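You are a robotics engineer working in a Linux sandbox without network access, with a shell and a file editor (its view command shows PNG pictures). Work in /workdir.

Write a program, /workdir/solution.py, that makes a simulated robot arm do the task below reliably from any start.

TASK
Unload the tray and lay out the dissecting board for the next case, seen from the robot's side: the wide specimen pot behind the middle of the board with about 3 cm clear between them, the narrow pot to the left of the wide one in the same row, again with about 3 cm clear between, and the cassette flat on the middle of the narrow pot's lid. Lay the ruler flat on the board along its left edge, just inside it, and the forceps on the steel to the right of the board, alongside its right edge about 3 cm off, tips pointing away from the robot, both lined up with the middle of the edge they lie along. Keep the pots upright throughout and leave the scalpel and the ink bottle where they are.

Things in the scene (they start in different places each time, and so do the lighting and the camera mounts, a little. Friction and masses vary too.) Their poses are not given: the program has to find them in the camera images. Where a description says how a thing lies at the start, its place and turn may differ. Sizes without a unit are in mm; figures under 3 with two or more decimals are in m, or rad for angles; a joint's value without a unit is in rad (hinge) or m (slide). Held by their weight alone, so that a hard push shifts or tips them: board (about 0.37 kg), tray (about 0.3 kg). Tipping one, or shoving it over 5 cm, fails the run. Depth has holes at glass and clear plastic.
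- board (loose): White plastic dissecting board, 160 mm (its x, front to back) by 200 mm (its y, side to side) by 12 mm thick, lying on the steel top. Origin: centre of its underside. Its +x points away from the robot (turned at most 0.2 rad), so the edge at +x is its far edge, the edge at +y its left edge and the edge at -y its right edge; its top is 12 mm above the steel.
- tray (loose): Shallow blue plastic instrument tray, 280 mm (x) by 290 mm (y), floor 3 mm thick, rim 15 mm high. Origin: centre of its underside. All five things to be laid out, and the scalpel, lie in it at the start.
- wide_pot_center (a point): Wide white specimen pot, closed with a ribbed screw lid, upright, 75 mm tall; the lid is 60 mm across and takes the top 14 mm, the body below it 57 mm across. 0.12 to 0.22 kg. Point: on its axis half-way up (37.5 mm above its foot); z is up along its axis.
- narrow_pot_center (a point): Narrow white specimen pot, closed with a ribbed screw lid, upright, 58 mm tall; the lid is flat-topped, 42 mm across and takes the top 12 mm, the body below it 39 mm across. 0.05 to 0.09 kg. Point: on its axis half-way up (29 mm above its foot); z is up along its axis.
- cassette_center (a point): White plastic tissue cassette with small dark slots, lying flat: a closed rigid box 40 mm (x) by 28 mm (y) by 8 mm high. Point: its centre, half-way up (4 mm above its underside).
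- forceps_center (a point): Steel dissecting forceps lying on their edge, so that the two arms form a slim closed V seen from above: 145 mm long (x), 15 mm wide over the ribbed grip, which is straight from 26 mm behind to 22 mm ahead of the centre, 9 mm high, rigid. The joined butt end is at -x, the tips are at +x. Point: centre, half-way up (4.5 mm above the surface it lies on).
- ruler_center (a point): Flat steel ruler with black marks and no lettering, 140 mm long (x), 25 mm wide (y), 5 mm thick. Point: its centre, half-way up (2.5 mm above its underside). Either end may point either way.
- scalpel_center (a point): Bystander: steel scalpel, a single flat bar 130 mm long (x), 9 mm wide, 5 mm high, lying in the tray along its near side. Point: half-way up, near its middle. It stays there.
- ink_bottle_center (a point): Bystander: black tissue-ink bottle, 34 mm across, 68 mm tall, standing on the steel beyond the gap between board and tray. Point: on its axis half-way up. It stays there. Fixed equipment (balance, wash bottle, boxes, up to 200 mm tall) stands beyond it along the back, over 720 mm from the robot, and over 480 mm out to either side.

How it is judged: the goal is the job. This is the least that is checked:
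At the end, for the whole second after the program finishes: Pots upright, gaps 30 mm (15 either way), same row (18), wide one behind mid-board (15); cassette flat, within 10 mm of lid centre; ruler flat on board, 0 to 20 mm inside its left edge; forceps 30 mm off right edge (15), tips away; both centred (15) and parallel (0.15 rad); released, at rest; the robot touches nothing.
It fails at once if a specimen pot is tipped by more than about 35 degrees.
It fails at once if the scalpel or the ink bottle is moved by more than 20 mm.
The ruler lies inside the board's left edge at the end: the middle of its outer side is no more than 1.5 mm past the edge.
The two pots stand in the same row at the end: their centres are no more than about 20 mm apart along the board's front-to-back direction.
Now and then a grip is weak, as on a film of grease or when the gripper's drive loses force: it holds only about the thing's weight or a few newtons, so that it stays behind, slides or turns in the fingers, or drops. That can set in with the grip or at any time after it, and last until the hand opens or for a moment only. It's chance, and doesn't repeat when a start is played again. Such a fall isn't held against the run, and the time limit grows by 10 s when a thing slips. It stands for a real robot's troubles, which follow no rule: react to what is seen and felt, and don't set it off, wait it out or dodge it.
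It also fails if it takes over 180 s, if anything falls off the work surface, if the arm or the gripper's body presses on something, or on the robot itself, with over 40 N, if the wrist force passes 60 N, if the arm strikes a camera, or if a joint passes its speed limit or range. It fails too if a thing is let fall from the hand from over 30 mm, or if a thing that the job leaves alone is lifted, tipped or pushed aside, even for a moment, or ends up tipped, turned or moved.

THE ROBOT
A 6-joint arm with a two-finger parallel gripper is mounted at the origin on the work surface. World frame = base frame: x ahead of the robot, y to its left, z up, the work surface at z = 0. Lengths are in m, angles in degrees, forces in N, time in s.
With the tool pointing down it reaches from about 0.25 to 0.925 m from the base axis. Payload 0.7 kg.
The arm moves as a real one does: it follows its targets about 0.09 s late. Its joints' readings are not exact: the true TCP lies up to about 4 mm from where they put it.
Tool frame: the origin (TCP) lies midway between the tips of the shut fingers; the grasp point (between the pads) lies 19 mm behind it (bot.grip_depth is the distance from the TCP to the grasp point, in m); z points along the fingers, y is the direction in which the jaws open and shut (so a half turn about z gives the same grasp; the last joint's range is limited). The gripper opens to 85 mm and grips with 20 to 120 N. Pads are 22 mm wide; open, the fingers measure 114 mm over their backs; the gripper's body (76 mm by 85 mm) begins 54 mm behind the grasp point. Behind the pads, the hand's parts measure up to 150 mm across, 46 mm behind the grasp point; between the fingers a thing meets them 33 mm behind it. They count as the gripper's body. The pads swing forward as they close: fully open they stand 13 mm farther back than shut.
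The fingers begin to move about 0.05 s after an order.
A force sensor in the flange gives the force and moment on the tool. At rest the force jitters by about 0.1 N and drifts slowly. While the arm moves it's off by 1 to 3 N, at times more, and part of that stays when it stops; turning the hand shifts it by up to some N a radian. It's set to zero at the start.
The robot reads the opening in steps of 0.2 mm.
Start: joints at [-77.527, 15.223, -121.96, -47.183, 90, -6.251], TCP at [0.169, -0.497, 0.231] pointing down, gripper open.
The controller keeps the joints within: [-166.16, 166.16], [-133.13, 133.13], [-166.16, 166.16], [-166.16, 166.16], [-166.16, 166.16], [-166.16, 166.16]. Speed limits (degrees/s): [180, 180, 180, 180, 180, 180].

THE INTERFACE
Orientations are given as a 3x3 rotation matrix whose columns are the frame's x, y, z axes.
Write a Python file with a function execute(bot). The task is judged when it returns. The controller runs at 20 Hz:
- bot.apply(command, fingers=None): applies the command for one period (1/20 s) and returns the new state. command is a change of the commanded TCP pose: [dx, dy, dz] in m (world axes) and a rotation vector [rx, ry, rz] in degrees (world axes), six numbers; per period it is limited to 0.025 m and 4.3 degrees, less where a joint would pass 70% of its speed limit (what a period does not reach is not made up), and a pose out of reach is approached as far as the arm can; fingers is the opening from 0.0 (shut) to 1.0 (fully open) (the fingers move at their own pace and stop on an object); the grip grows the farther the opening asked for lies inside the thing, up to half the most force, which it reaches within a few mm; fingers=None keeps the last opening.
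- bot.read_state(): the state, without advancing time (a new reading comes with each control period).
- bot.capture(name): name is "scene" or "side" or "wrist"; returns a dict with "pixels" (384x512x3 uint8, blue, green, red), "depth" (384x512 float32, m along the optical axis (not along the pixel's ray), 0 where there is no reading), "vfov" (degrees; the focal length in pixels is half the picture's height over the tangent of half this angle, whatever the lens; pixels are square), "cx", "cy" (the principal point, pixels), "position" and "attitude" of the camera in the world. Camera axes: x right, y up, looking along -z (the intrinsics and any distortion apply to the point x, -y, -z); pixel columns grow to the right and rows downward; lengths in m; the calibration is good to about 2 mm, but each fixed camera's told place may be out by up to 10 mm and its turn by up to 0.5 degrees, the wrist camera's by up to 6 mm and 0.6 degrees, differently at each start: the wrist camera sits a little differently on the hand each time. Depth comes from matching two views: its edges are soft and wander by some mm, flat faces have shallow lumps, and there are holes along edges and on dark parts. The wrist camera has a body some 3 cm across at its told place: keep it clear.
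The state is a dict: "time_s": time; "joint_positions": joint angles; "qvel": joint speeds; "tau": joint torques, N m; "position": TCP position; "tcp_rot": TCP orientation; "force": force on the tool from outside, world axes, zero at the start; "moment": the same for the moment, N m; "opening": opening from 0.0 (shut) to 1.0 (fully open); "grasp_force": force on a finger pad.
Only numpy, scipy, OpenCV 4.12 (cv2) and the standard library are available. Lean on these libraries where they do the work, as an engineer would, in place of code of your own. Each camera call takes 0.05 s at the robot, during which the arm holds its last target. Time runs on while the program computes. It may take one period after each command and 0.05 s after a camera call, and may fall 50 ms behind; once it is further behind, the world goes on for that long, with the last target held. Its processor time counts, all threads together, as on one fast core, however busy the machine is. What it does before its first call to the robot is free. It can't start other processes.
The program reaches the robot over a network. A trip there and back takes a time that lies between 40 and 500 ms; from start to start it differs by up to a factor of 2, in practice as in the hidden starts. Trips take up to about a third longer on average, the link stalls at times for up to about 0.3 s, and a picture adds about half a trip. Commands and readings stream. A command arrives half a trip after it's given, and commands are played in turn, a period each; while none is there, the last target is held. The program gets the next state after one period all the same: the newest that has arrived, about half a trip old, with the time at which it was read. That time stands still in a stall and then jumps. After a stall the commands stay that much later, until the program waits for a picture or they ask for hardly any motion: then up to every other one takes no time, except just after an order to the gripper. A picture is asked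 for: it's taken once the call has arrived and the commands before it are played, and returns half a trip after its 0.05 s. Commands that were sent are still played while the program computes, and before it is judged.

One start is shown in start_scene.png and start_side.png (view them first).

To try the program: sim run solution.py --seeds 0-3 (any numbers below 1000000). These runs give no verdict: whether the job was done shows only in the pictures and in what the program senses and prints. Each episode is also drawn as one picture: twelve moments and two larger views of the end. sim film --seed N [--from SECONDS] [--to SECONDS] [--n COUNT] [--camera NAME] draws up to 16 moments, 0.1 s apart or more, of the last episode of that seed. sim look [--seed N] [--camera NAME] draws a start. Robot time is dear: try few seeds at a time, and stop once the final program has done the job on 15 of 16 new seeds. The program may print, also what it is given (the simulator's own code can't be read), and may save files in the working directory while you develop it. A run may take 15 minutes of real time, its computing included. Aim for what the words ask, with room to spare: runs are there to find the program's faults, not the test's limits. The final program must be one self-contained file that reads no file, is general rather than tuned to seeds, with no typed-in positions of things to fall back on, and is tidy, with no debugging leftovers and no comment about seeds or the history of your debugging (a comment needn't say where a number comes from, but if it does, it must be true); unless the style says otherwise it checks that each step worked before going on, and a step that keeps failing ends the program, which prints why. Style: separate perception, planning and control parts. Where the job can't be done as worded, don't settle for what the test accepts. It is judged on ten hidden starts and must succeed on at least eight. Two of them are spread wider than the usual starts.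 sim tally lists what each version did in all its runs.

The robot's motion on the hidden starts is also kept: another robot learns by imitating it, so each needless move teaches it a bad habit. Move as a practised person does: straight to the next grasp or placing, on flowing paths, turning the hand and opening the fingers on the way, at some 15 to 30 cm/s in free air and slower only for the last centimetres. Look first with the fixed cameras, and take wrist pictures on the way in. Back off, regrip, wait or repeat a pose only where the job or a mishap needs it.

View /workdir/start_scene.png

View /workdir/start_side.png

```bash
cd /workdir; ls -la; sim --help; sim run --help; sim look --help; sim film --help; nproc; python3 -c "import numpy,scipy,cv2;print(numpy.__version__,scipy.__version__,cv2.__version__)"; python3 -c "import matplotlib"
```

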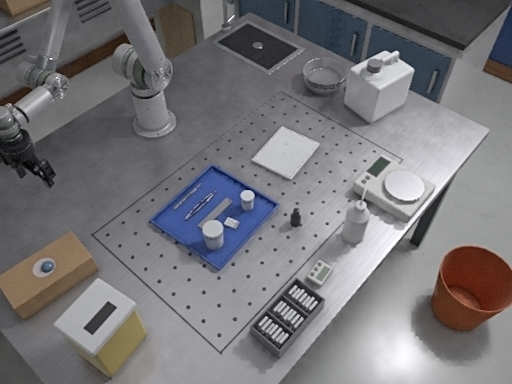

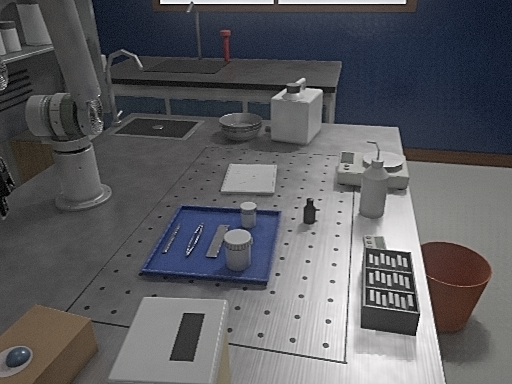

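```text
total 588
drwxr-xr-x  3 agent agent   4096 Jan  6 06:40 .
drwxr-xr-x 23 root  root    4096 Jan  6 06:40 ..
drwxr-xr-x  2 agent agent   4096 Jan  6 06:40 pics
-rw-r--r--  1 agent agent 284246 Jan  1  1970 start_scene.png
-rw-r--r--  1 agent agent 299951 Jan  1  1970 start_side.png
usage: sim [-h] {run,look,film,tally} ...

positional arguments:
  {run,look,film,tally}

options:
  -h, --help            show this help message and exit
usage: sim run [-h] [--seeds SEEDS] [--film] program

positional arguments:
  program

options:
  -h, --help     show this help message and exit
  --seeds SEEDS
  --film
usage: sim look [-h] [--seed SEED] [--camera CAMERA]

options:
  -h, --help       show this help message and exit
  --seed SEED
  --camera CAMERA
usage: sim film [-h] [--seed SEED] [--from START] [--to STOP] [--n N]
                [--camera CAMERA]

options:
  -h, --help       show this help message and exit
  --seed SEED
  --from START
  --to STOP
  --n N
  --camera CAMERA
4
2.3.5 1.16.1 4.12.0
Traceback (most recent call last):
  File "<string>", line 1, in <module>
    import matplotlib
ModuleNotFoundError: No module named 'matplotlib'
```

```bash
cd /workdir; mkdir -p data; cat > probe.py <<'E'
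import numpy as np, pickle, time, os
from scipy.spatial.transform import Rotation as R
def execute(bot):
    out={}; log=[]
    s=bot.read_state(); print(s, bot.grip_depth, [a for a in dir(bot) if a[0]!='_'])
    for n in ['scene','side','wrist']:
        out[n]=bot.capture(n); print(n,bot.read_state()['time_s'],{k:v for k,v in out[n].items() if k not in('pixels','depth')})
    out['s0']=s
    p=np.array(s['position']); Rm=np.array(s['tcp_rot'])
    def go(pt,Rt,n):
        nonlocal p,Rm
        rv=R.from_matrix(Rt@Rm.T).as_rotvec(degrees=True); d=np.array(pt)-p
        u=np.linspace(0,1,n+1); u=3*u*u-2*u**3
        for du in np.diff(u):
            st=bot.apply(np.r_[d*du,rv*du]); p=p+d*du; log.append((p.copy(),st))
        Rm=Rt
        for i in range(10): st=bot.apply(np.zeros(6)); log.append((p.copy(),st))
    R0=Rm.copy()
    def rz(a): return R.from_euler('z',a,degrees=True).as_matrix()@R0
    for k,(pt,a) in enumerate([([.45,-.2,.25],71),([.45,-.2,.15],71),([.5,.15,.25],71)]):
        go(pt,rz(a),40)
        out['w%d'%k]=bot.capture('wrist'); out['ws%d'%k]=bot.read_state()
    out['log']=log
    pickle.dump(out,open('data/p%d.pkl'%len(os.listdir('data')),'wb'))
E
sim run probe.py --seeds 0; ls data pics
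```

```text
seed 0: ran (9.95 s)
  peaks (forces smoothed over 0.04 s; joint_speed as a share of its limit): {'wrist_N': 0.76, 'joint_speed': 0.21}
  printed:
    {'time_s': 0.0, 'joint_positions': array([ -77.52701543,   15.25260021, -121.98649953,  -47.16223361,
             90.00022662,   -6.25118573]), 'qvel': array([ 0.0780532 , -0.06426963, -0.15792467, -0.1170056 , -0.13237718,
            0.00479237]), 'tau': array([ 1.73302061e-02, -2.16060580e+01,  9.20242280e+00, -2.53525885e+00,
           -4.50578747e-03,  8.31342535e-03]), 'position': array([ 0.16845716, -0.49690128,  0.23079022]), 'tcp_rot': array([[ 3.21012351e-01, -9.47074965e-01, -2.85888727e-04],
           [-9.47074070e-01, -3.21012443e-01,  1.31075716e-03],
           [-1.33315913e-03, -1.50011438e-04, -9.99999100e-01]]), 'force': array([0., 0., 0.]), 'moment': array([-4.96448958e-05, -6.98519544e-04,  4.22541737e-04]), 'grasp_force': 0.0, 'opening': 1.0003747072599531} 0.0187 ['PlanningError', 'apply', 'capture', 'grip_depth', 'read_state']
    scene 0.15 {'vfov': 43.8905812284417, 'cx': 259.8467970165537, 'cy': 190.77872297580615, 'position': array([ 1.13573392, -0.70788603,  1.22867874]), 'attitude': array([[ 0.75961349, -0.51059985,  0.40283388],
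           [ 0.65037298,  0.59490447, -0.47233851],
           [ 0.00152829,  0.62078697,  0.78397781]])}
    side 0.3417 {'vfov': 47.93877486224222, 'cx': 254.98476611196708, 'cy': 192.4046136448422, 'position': array([ 0.77907024, -0.99036298,  0.60069012]), 'attitude': array([[ 0.97228247, -0.1175524 ,  0.20210947],
           [ 0.23370755,  0.46311934, -0.85492763],
           [ 0.00689799,  0.87846565,  0.4777557 ]])}
    wrist 0.5333 {'vfov': 57.77666277268502, 'cx': 258.68998487416883, 'cy': 194.74867656140574, 'position': array([ 0.2000681 , -0.56252349,  0.37452629]), 'attitude': array([[-9.47293008e-01,  3.06976216e-01,  9.16600274e-02],
           [-3.20368092e-01, -9.08132736e-01, -2.69553741e-01],
           [ 4.92884267e-04, -2.84711322e-01,  9.58613176e-01]])}
seed 0 drawn, picture: /workdir/pics/film_1_0.png
1 run
data:
p0.pkl

pics:
film_1_0.png
```

```bash
cd /workdir; cat > v.py <<'E'
import pickle,cv2,numpy as np
o=pickle.load(open('data/p0.pkl','rb'))
rows=[]
for n in ['scene','w0','w1','w2']:
    c=o[n]; H,W=c['depth'].shape; f=H/2/np.tan(np.radians(c['vfov']/2))
    v,u=np.mgrid[:H,:W]; d=c['depth']
    P=np.stack([(u-c['cx'])/f*d,-(v-c['cy'])/f*d,-d],-1)@c['attitude'].T+c['position']
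    z=cv2.applyColorMap(np.clip((P[...,2]+.01)/.04*255,0,255).astype('u1'),cv2.COLORMAP_JET); z[d==0]=0
    rows.append(np.hstack([c['pixels'],z]))
    if n!='scene':
        s=o['ws'+n[1]]; print(s['tcp_rot'].T@(c['position']-s['position']), s['tcp_rot'].T@c['attitude'], s['joint_positions'])
cv2.imwrite('a.png',np.vstack(rows))
for p,s in o['log'][:50]: print(s['time_s'],np.round(p,4),np.round(s['position'],4),np.round(s['force'],2))
E
python3 v.py
```

View /workdir/a.png

View /workdir/pics/film_1_0.png

```text
[ 0.07206306 -0.00891905 -0.1438473 ] [[-6.79550368e-04  9.59005315e-01  2.83387268e-01]
 [ 9.99999546e-01  8.40890218e-04 -4.47684647e-04]
 [-6.67629538e-04  2.83386835e-01 -9.59005451e-01]] [ -30.63243995    9.78084041 -125.06819504  -44.85124012   90.00018393
  -30.38070286]
[ 0.07210507 -0.00889303 -0.14383202] [[-6.78592527e-04  9.58991842e-01  2.83432862e-01]
 [ 9.99999563e-01  8.32988347e-04 -4.24216151e-04]
 [-6.42916099e-04  2.83432451e-01 -9.58991988e-01]] [ -30.63230474   22.92568903 -132.56290139  -65.48462497   90.00034284
  -30.3805265 ]
[ 0.07206601 -0.0088872  -0.14382374] [[-6.75714353e-04  9.58984934e-01  2.83456239e-01]
 [ 9.99999563e-01  8.31290714e-04 -4.28571315e-04]
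 [-6.46627973e-04  2.83455825e-01 -9.58985077e-01]] [  10.38577743   12.91903329 -120.77555223  -43.68991947   90.00016711
   10.65857055]
0.5833 [ 0.169  -0.4964  0.2308] [ 0.1685 -0.4969  0.2308] [-0.11  0.09 -0.25]
0.6333 [ 0.1705 -0.4947  0.2309] [ 0.1685 -0.4969  0.2308] [-0.05 -0.07 -0.16]
0.6833 [ 0.173  -0.4921  0.2311] [ 0.1685 -0.4969  0.2308] [-0.07 -0.27  0.15]
0.7333 [ 0.1763 -0.4886  0.2313] [ 0.1685 -0.4969  0.2308] [-0.1  -0.08 -0.43]
0.7833 [ 0.1806 -0.4841  0.2316] [ 0.1689 -0.4967  0.2313] [-1.78  0.02  0.25]
0.8333 [ 0.1856 -0.4789  0.232 ] [ 0.1705 -0.4951  0.2316] [-2.14 -0.97  0.83]
0.875 [ 0.1913 -0.4728  0.2323] [ 0.1727 -0.4925  0.2317] [-1.47 -0.41 -0.72]
0.9333 [ 0.1977 -0.466   0.2328] [ 0.1772 -0.4876  0.2319] [-1.58 -0.95 -1.92]
0.9833 [ 0.2048 -0.4586  0.2333] [ 0.1821 -0.4825  0.2322] [-1.91 -1.02 -1.49]
1.0333 [ 0.2124 -0.4505  0.2338] [ 0.1878 -0.4765  0.2326] [-1.25  0.65  0.95]
1.0833 [ 0.2206 -0.4419  0.2343] [ 0.1942 -0.4699  0.2331] [-1.98  1.14  0.22]
1.1333 [ 0.2293 -0.4328  0.2349] [ 0.2012 -0.4627  0.2336] [-1.11  0.92 -0.92]
1.1833 [ 0.2383 -0.4232  0.2356] [ 0.2086 -0.4549  0.2342] [-1.49 -0.57 -0.29]
1.2333 [ 0.2478 -0.4132  0.2362] [ 0.2166 -0.4465  0.2347] [-2.31  0.18 -0.81]
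1.2833 [ 0.2575 -0.403   0.2369] [ 0.225  -0.4377  0.2353] [-4.34  0.02  0.12]
1.3333 [ 0.2676 -0.3924  0.2376] [ 0.2339 -0.4283  0.236 ] [-4.75  0.22 -0.89]
1.3833 [ 0.2778 -0.3816  0.2383] [ 0.2431 -0.4186  0.2366] [-1.86  2.41 -0.22]
1.4333 [ 0.2882 -0.3706  0.239 ] [ 0.2527 -0.4085  0.2373] [-2.86 -1.76 -0.83]
1.4833 [ 0.2987 -0.3596  0.2397] [ 0.2626 -0.3981  0.2381] [-3.12  0.24  0.46]
1.5333 [ 0.3092 -0.3485  0.2404] [ 0.2728 -0.3875  0.2389] [-5.69  0.86 -1.23]
1.5833 [ 0.3198 -0.3373  0.2411] [ 0.2832 -0.3769  0.2398] [-3.98  1.01  0.26]
1.6333 [ 0.3303 -0.3263  0.2418] [ 0.2938 -0.3661  0.2408] [-4.14 -0.8   1.56]
1.675 [ 0.3407 -0.3153  0.2425] [ 0.3028 -0.3571  0.2416] [-5.25 -1.7  -0.23]
1.7333 [ 0.3509 -0.3045  0.2432] [ 0.3152 -0.3442  0.2426] [-3.34  0.52 -0.42]
1.7833 [ 0.3609 -0.2939  0.2439] [ 0.3257 -0.333   0.2433] [-8.34  0.21 -0.68]
1.8333 [ 0.3707 -0.2837  0.2446] [ 0.3361 -0.3218  0.2439] [-5.82 -0.54 -0.27]
1.8833 [ 0.3801 -0.2737  0.2452] [ 0.3459 -0.3104  0.244 ] [-5.01 -1.82 -0.68]
1.9333 [ 0.3892 -0.2641  0.2459] [ 0.3552 -0.2988  0.2437] [-4.28 -1.21  0.83]
1.9833 [ 0.3978 -0.255   0.2464] [ 0.3642 -0.2874  0.2436] [-6.42 -2.12 -0.88]
2.0333 [ 0.406  -0.2464  0.247 ] [ 0.3735 -0.2771  0.2446] [-5.05 -0.9  -0.1 ]
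2.0833 [ 0.4137 -0.2383  0.2475] [ 0.3828 -0.2674  0.2463] [-7.14 -2.03 -0.54]
2.1333 [ 0.4207 -0.2309  0.248 ] [ 0.3917 -0.2582  0.2479] [-7.52 -1.52  0.78]
2.1833 [ 0.4272 -0.2241  0.2484] [ 0.4002 -0.2494  0.249 ] [-8.64 -1.91 -0.57]
2.2333 [ 0.4329 -0.218   0.2488] [ 0.408  -0.241   0.2497] [-7.7  -1.42  0.23]
2.2833 [ 0.4379 -0.2128  0.2492] [ 0.4153 -0.2332  0.2502] [-5.94 -0.54  0.27]
2.3333 [ 0.4421 -0.2083  0.2495] [ 0.422  -0.2261  0.2506] [-6.96 -0.73 -0.47]
2.3833 [ 0.4455 -0.2048  0.2497] [ 0.4281 -0.2196  0.2511] [-8.43 -3.35 -1.39]
2.4333 [ 0.448  -0.2022  0.2499] [ 0.4335 -0.214   0.2514] [-7.38 -2.55 -1.14]
2.4833 [ 0.4495 -0.2005  0.25  ] [ 0.4382 -0.2091  0.2517] [-8.37 -3.61 -1.15]
2.5333 [ 0.45 -0.2   0.25] [ 0.4423 -0.2054  0.2518] [-10.51  -3.34   0.44]
2.575 [ 0.45 -0.2   0.25] [ 0.4451 -0.203   0.2518] [-8.17 -3.64  0.34]
2.6333 [ 0.45 -0.2   0.25] [ 0.4478 -0.2008  0.2515] [-7.66 -3.44 -0.31]
2.6833 [ 0.45 -0.2   0.25] [ 0.4491 -0.1999  0.2513] [-8.23 -3.45 -0.82]
2.7333 [ 0.45 -0.2   0.25] [ 0.4495 -0.1998  0.251 ] [-8.31 -3.49 -1.11]
2.7833 [ 0.45 -0.2   0.25] [ 0.4497 -0.1998  0.2508] [-7.97 -3.65 -1.23]
2.8333 [ 0.45 -0.2   0.25] [ 0.4497 -0.1999  0.2507] [-8.34 -3.65 -0.29]
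2.8833 [ 0.45 -0.2   0.25] [ 0.4498 -0.1999  0.2506] [-8.47 -3.95 -0.34]
2.9333 [ 0.45 -0.2   0.25] [ 0.4499 -0.2     0.2506] [-8.08 -3.63 -0.42]
2.9833 [ 0.45 -0.2   0.25] [ 0.45   -0.2     0.2506] [-8.15 -3.55 -0.17]
3.0333 [ 0.45 -0.2   0.25] [ 0.45   -0.2     0.2505] [-8.02 -3.78 -0.63]
```

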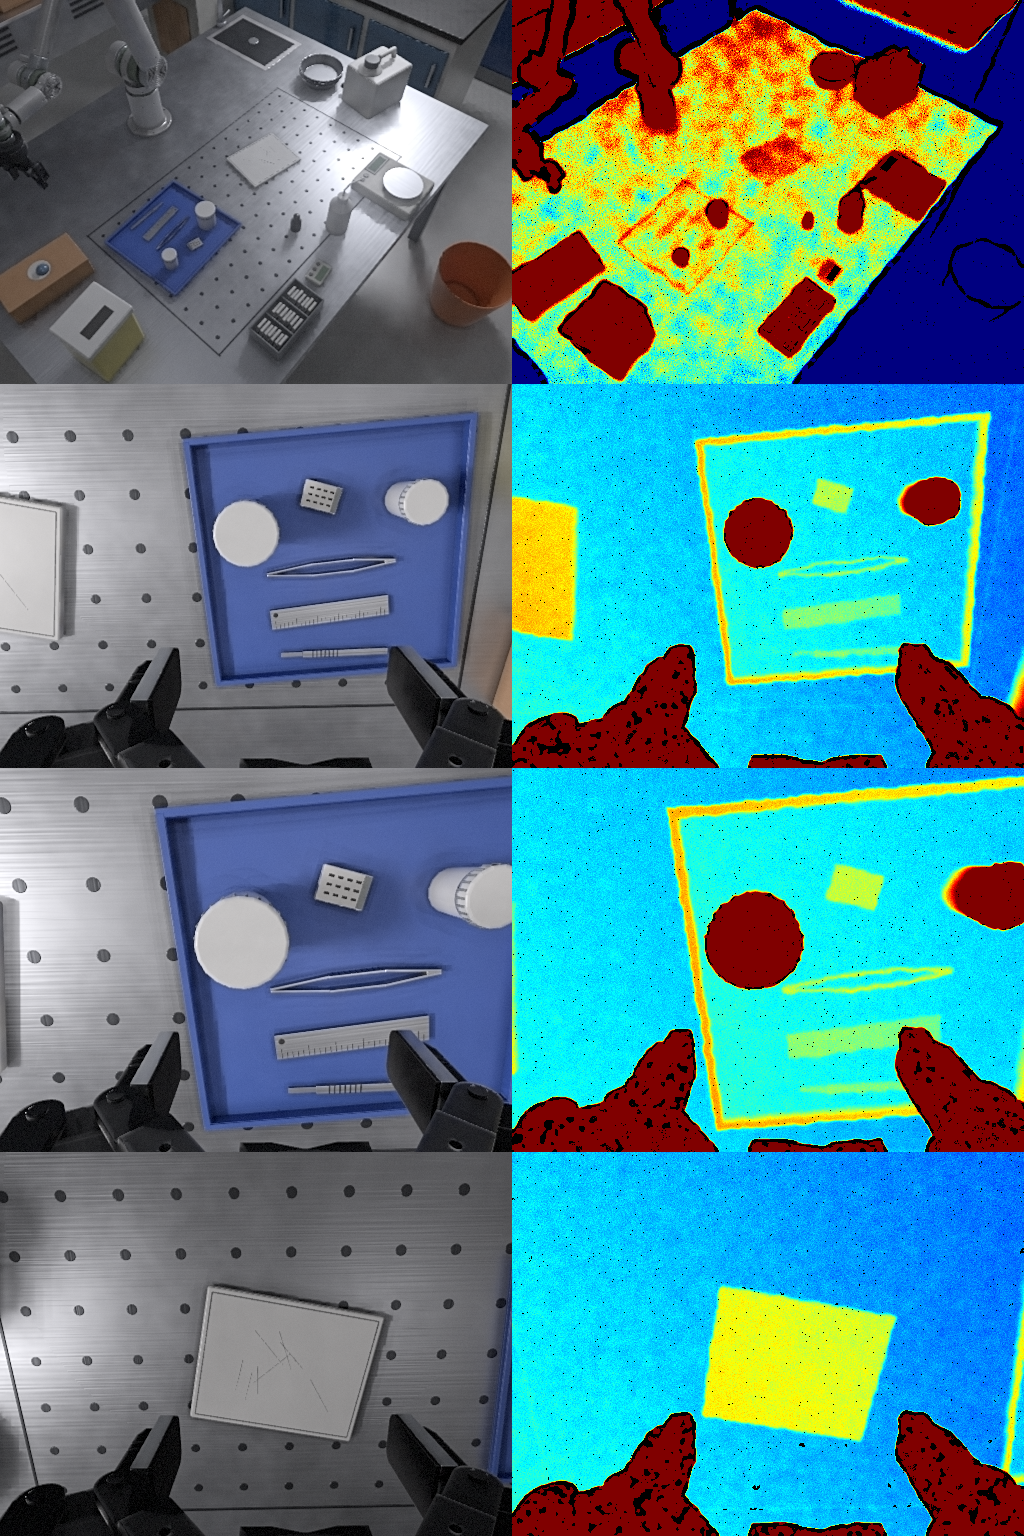

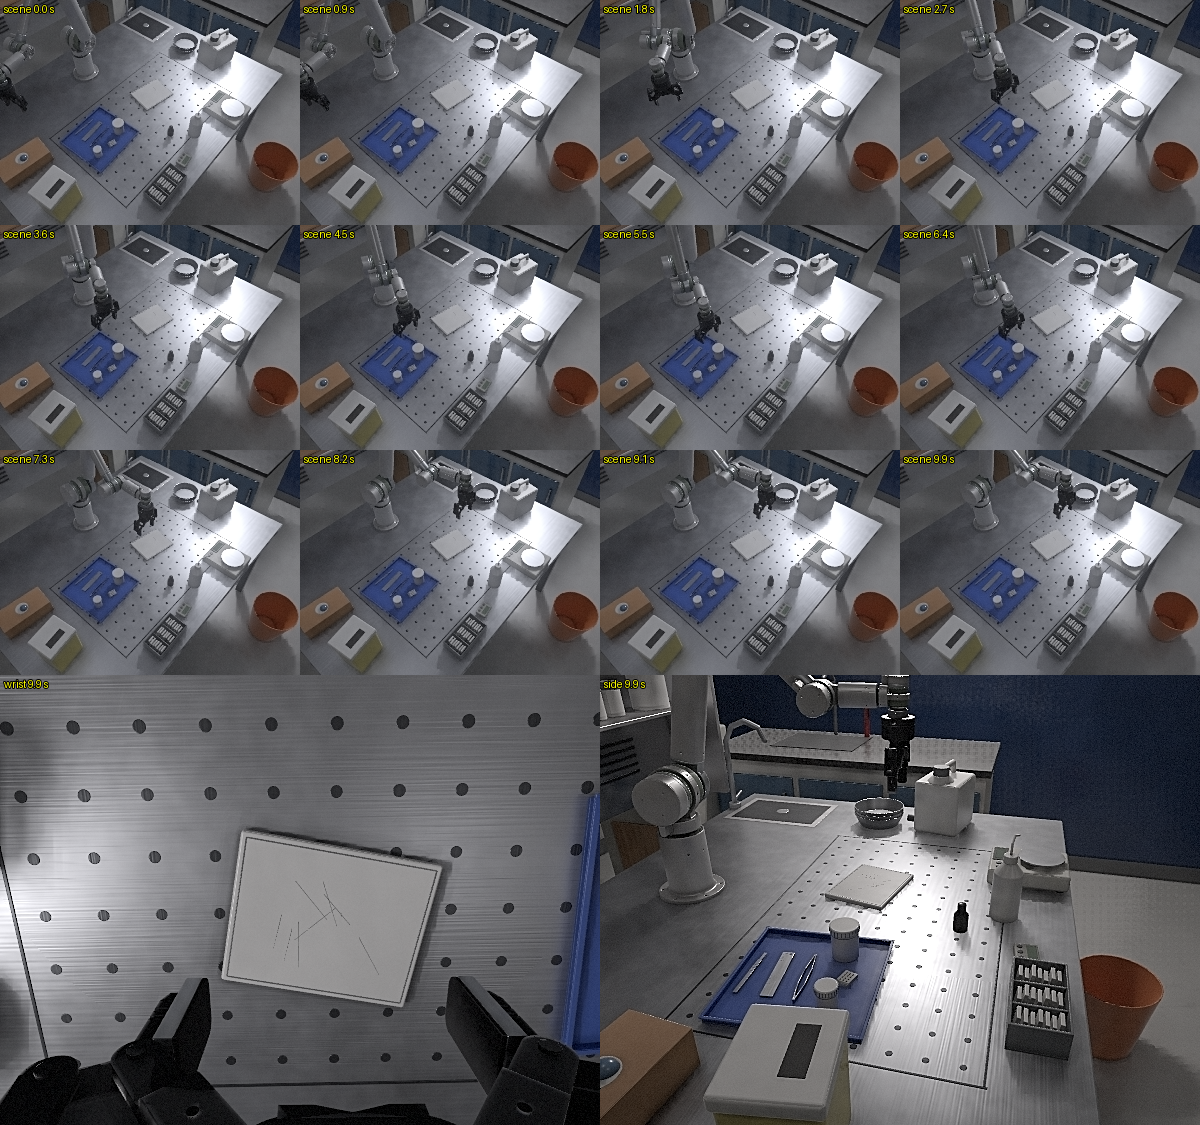

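```bash
cd /workdir; for s in 1 2 3 4 5 6 7 8 9 10 11 12; do sim look --seed $s --camera scene; done; ls pics; sim tally
```

```text
picture: /workdir/pics/look_1.png
picture: /workdir/pics/look_2.png
picture: /workdir/pics/look_3.png
picture: /workdir/pics/look_4.png
picture: /workdir/pics/look_5.png
picture: /workdir/pics/look_6.png
picture: /workdir/pics/look_7.png
picture: /workdir/pics/look_8.png
picture: /workdir/pics/look_9.png
picture: /workdir/pics/look_10.png
picture: /workdir/pics/look_11.png
picture: /workdir/pics/look_12.png
film_1_0.png
look_1.png
look_10.png
look_11.png
look_12.png
look_2.png
look_3.png
look_4.png
look_5.png
look_6.png
look_7.png
look_8.png
look_9.png
version 1, probe.py: 1 runs, on seeds 0; peak wrist force 1 N, highest fall 0 mm, largest shift of a thing to be left alone 0 mm
The program as it stands hasn't run.
```

```bash
cd /workdir; python3 -c "
import cv2,numpy as np
I=[cv2.imread(f'pics/look_{i}.png') for i in range(1,13)];print(I[0].shape)
I=[cv2.resize(i[80:330,70:400],None,fx=1.5,fy=1.5,interpolation=cv2.INTER_CUBIC) for i in I]
cv2.imwrite('a.png',np.vstack([np.hstack(I[k:k+3]) for k in range(0,12,3)]))
import pickle
o=pickle.load(open('data/p0.pkl','rb'))
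cv2.imwrite('b.png',cv2.resize(o['w1']['pixels'],None,fx=3,fy=3,interpolation=cv2.INTER_CUBIC))
"
```

View /workdir/a.png

View /workdir/b.png

```text
(384, 512, 3)
```

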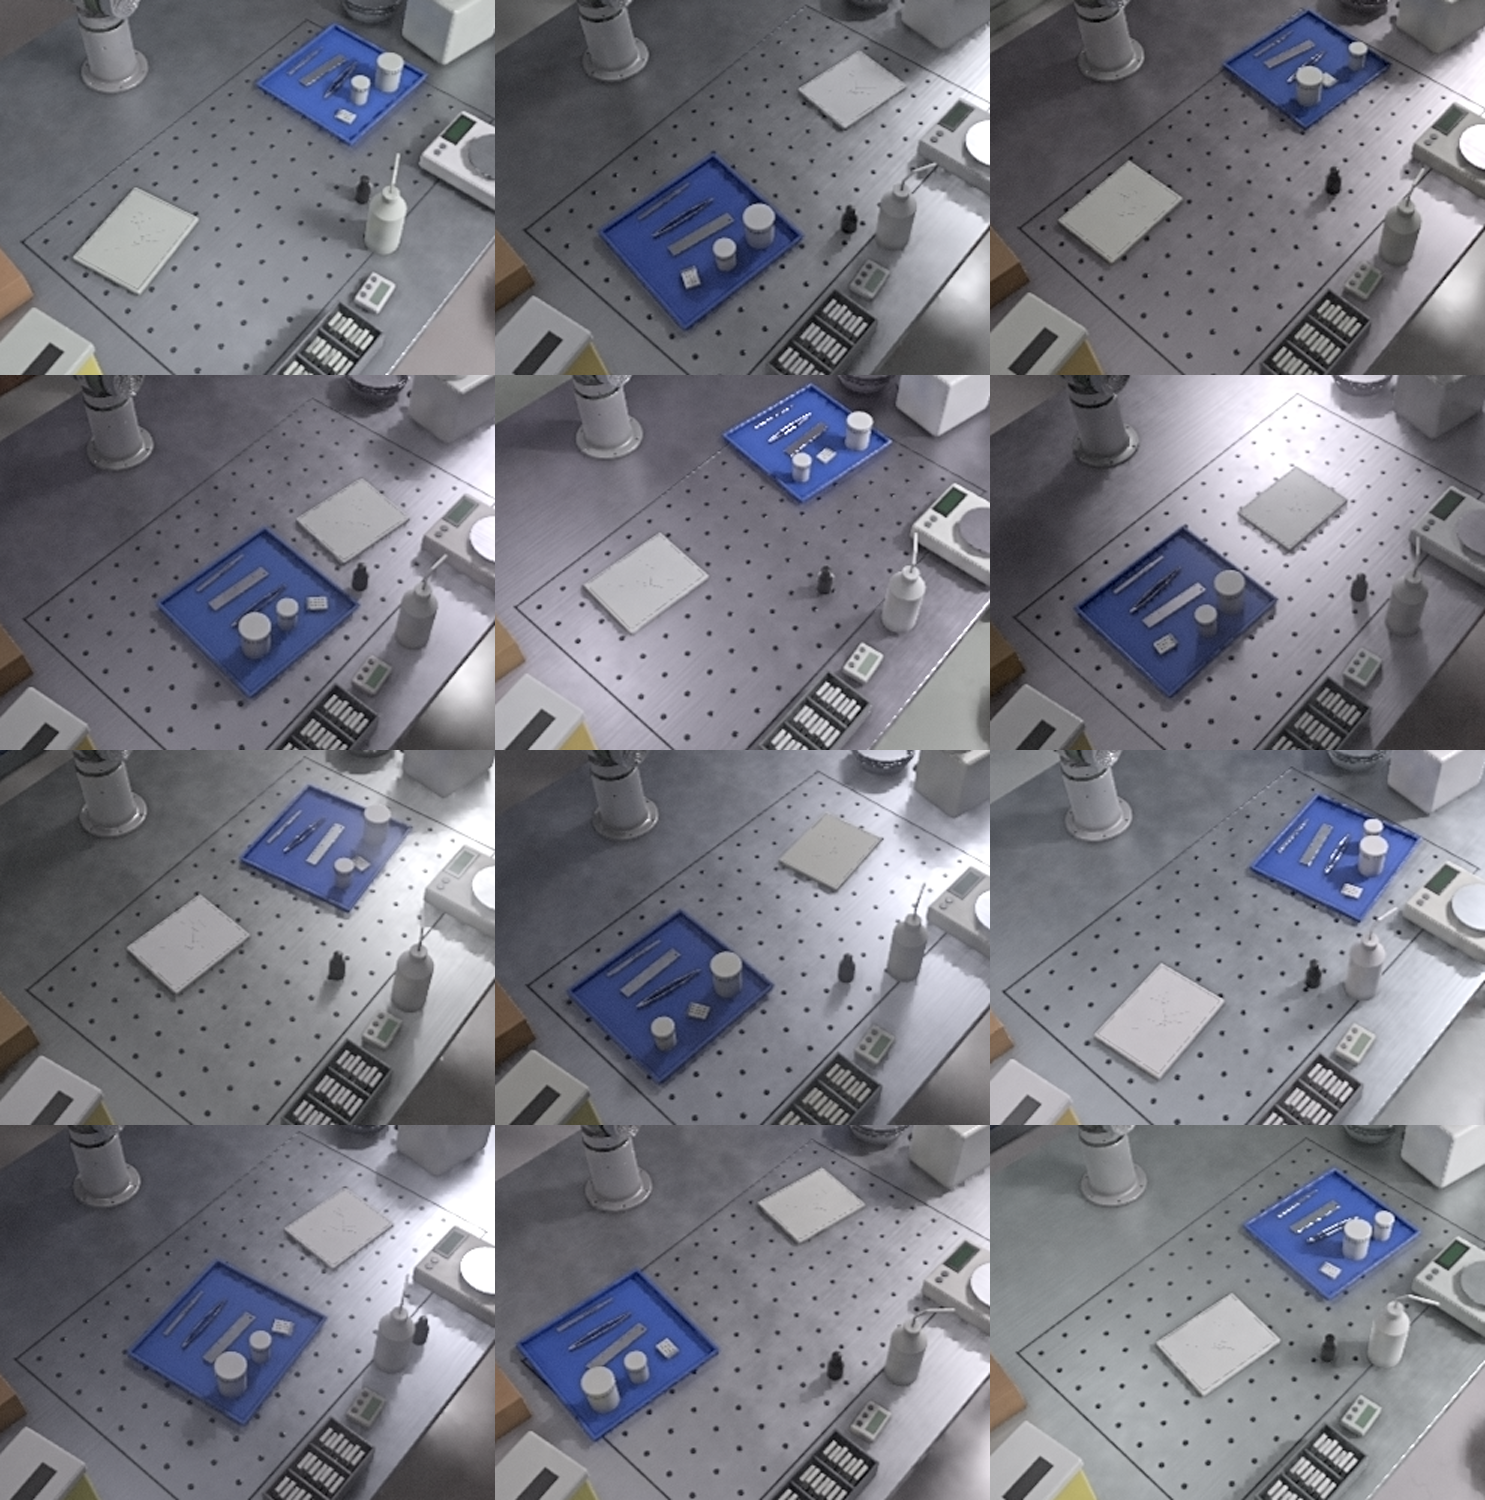

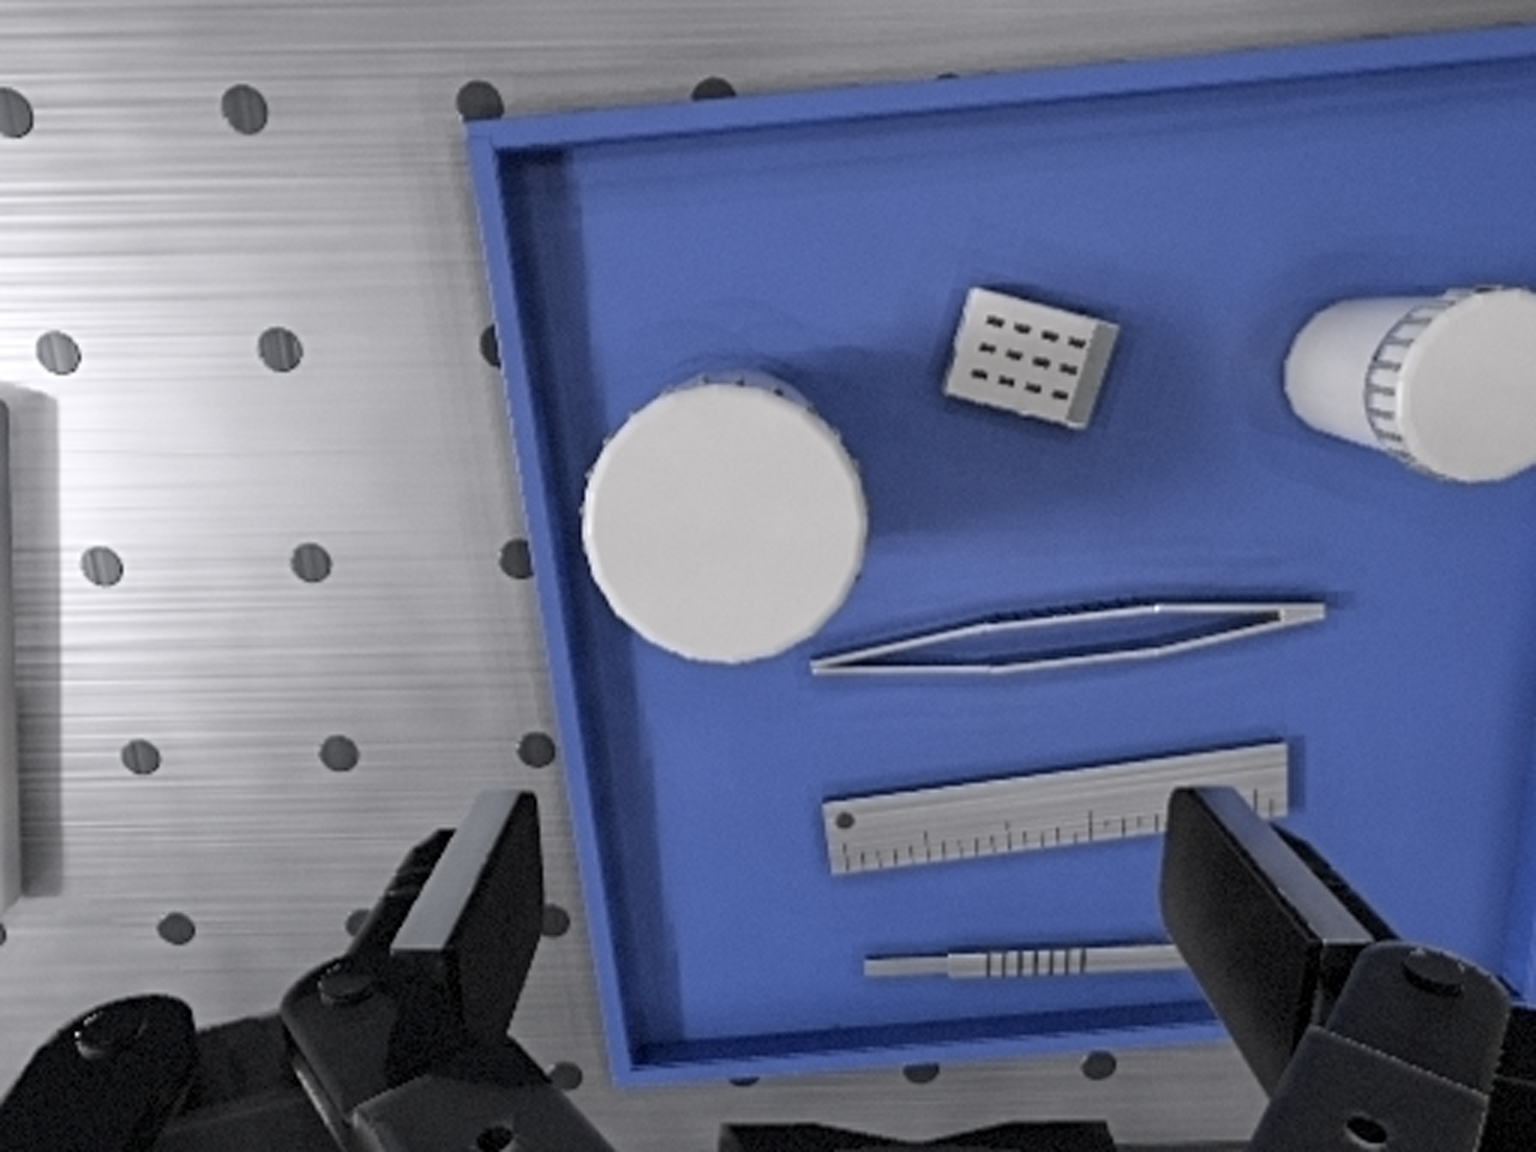

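```bash
cd /workdir; cat > v.py <<'E'
import pickle,cv2,numpy as np
np.set_printoptions(precision=2,suppress=True,linewidth=200)
o=pickle.load(open('data/p0.pkl','rb'))
def cloud(c):
    H,W=c['depth'].shape; f=H/2/np.tan(np.radians(c['vfov']/2))
    v,u=np.mgrid[:H,:W]; d=c['depth']
    return np.stack([(u-c['cx'])/f*d,-(v-c['cy'])/f*d,-d],-1)@c['attitude'].T+c['position']
ims=[]
for k in range(3):
    c=o['w%d'%k]; s=o['ws%d'%k]; P=cloud(c); d=c['depth']
    T=(P-s['position'])@s['tcp_rot']*1000
    m=(d>0)&(d<.19)&(T[...,2]<5)
    im=np.zeros((500,1500,3),'u1')
    for (a,b,ox,oy) in[(1,2,450,470),(0,2,1200,470)]:
        mm=m&(abs(T[...,1])<85)
        x=(T[mm][:,a]*5+ox).astype(int).clip(0,1499); y=(T[mm][:,b]*5+oy).astype(int).clip(0,499)
        im[y,x]=np.where(T[mm][:,1:2]>0,[0,255,0],[255,100,255])
        for t in range(-80,81,10): cv2.line(im,(ox+t*5,490),(ox+t*5,499 if t else 470),(255,255,255))
        for t in range(0,90,10): cv2.line(im,(ox-5,oy-t*5),(ox+5,oy-t*5),(255,255,255))
    ims.append(im)
    for lo,hi in[(-.006,.006)]:
        blue=(c['pixels'][...,0].astype(int)-c['pixels'][...,2])>40
        for nm,q in[('steel',~blue),('tray',blue)]:
            g=(d>0)&q&(abs(P[...,2]-.003)<.008)
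            for it in range(4):
                A=np.c_[P[g][:,:2]-s['position'][:2],np.ones(g.sum())]; w=np.linalg.lstsq(A,P[g][:,2],rcond=None)[0]
                r=P[...,2]-(P[...,:2]-s['position'][:2])@w[:2]-w[2]; g=(d>0)&q&(abs(r)<.002)
            print(k,nm,w*1000,r[g].std()*1000)
    if k==2: 
        z=cv2.applyColorMap(np.clip((cv2.blur(r*(abs(r)<.02),(5,5))+.003)/.006*255,0,255).astype('u1'),cv2.COLORMAP_JET)
c=o['w1']
crop=cv2.resize(cv2.convertScaleAbs(c['pixels'][240:384,80:480],alpha=2),None,fx=3.75,fy=3.75,interpolation=cv2.INTER_NEAREST)
dd=cv2.applyColorMap(np.clip((c['depth']-.09)/.08*255,0,255).astype('u1'),cv2.COLORMAP_JET)
crop2=cv2.resize(dd[240:384,80:480],None,fx=3.75,fy=3.75,interpolation=cv2.INTER_NEAREST)
cv2.imwrite('a.png',np.vstack([ims[2],crop,crop2]))
E
python3 v.py
```

View /workdir/a.png

```text
0 steel [-3.48  9.56  2.12] 0.7927350524074372
0 tray [-3.45  9.8   5.1 ] 0.8003631405114686
1 steel [-3.57  9.37  2.62] 0.7253482060423346
1 tray [-3.52  9.83  5.55] 0.7229696837493771
2 steel [-4.35  8.65  2.1 ] 0.7869848670592229
2 tray [-27.39 184.62  55.3 ] 0.9319011446061918
```

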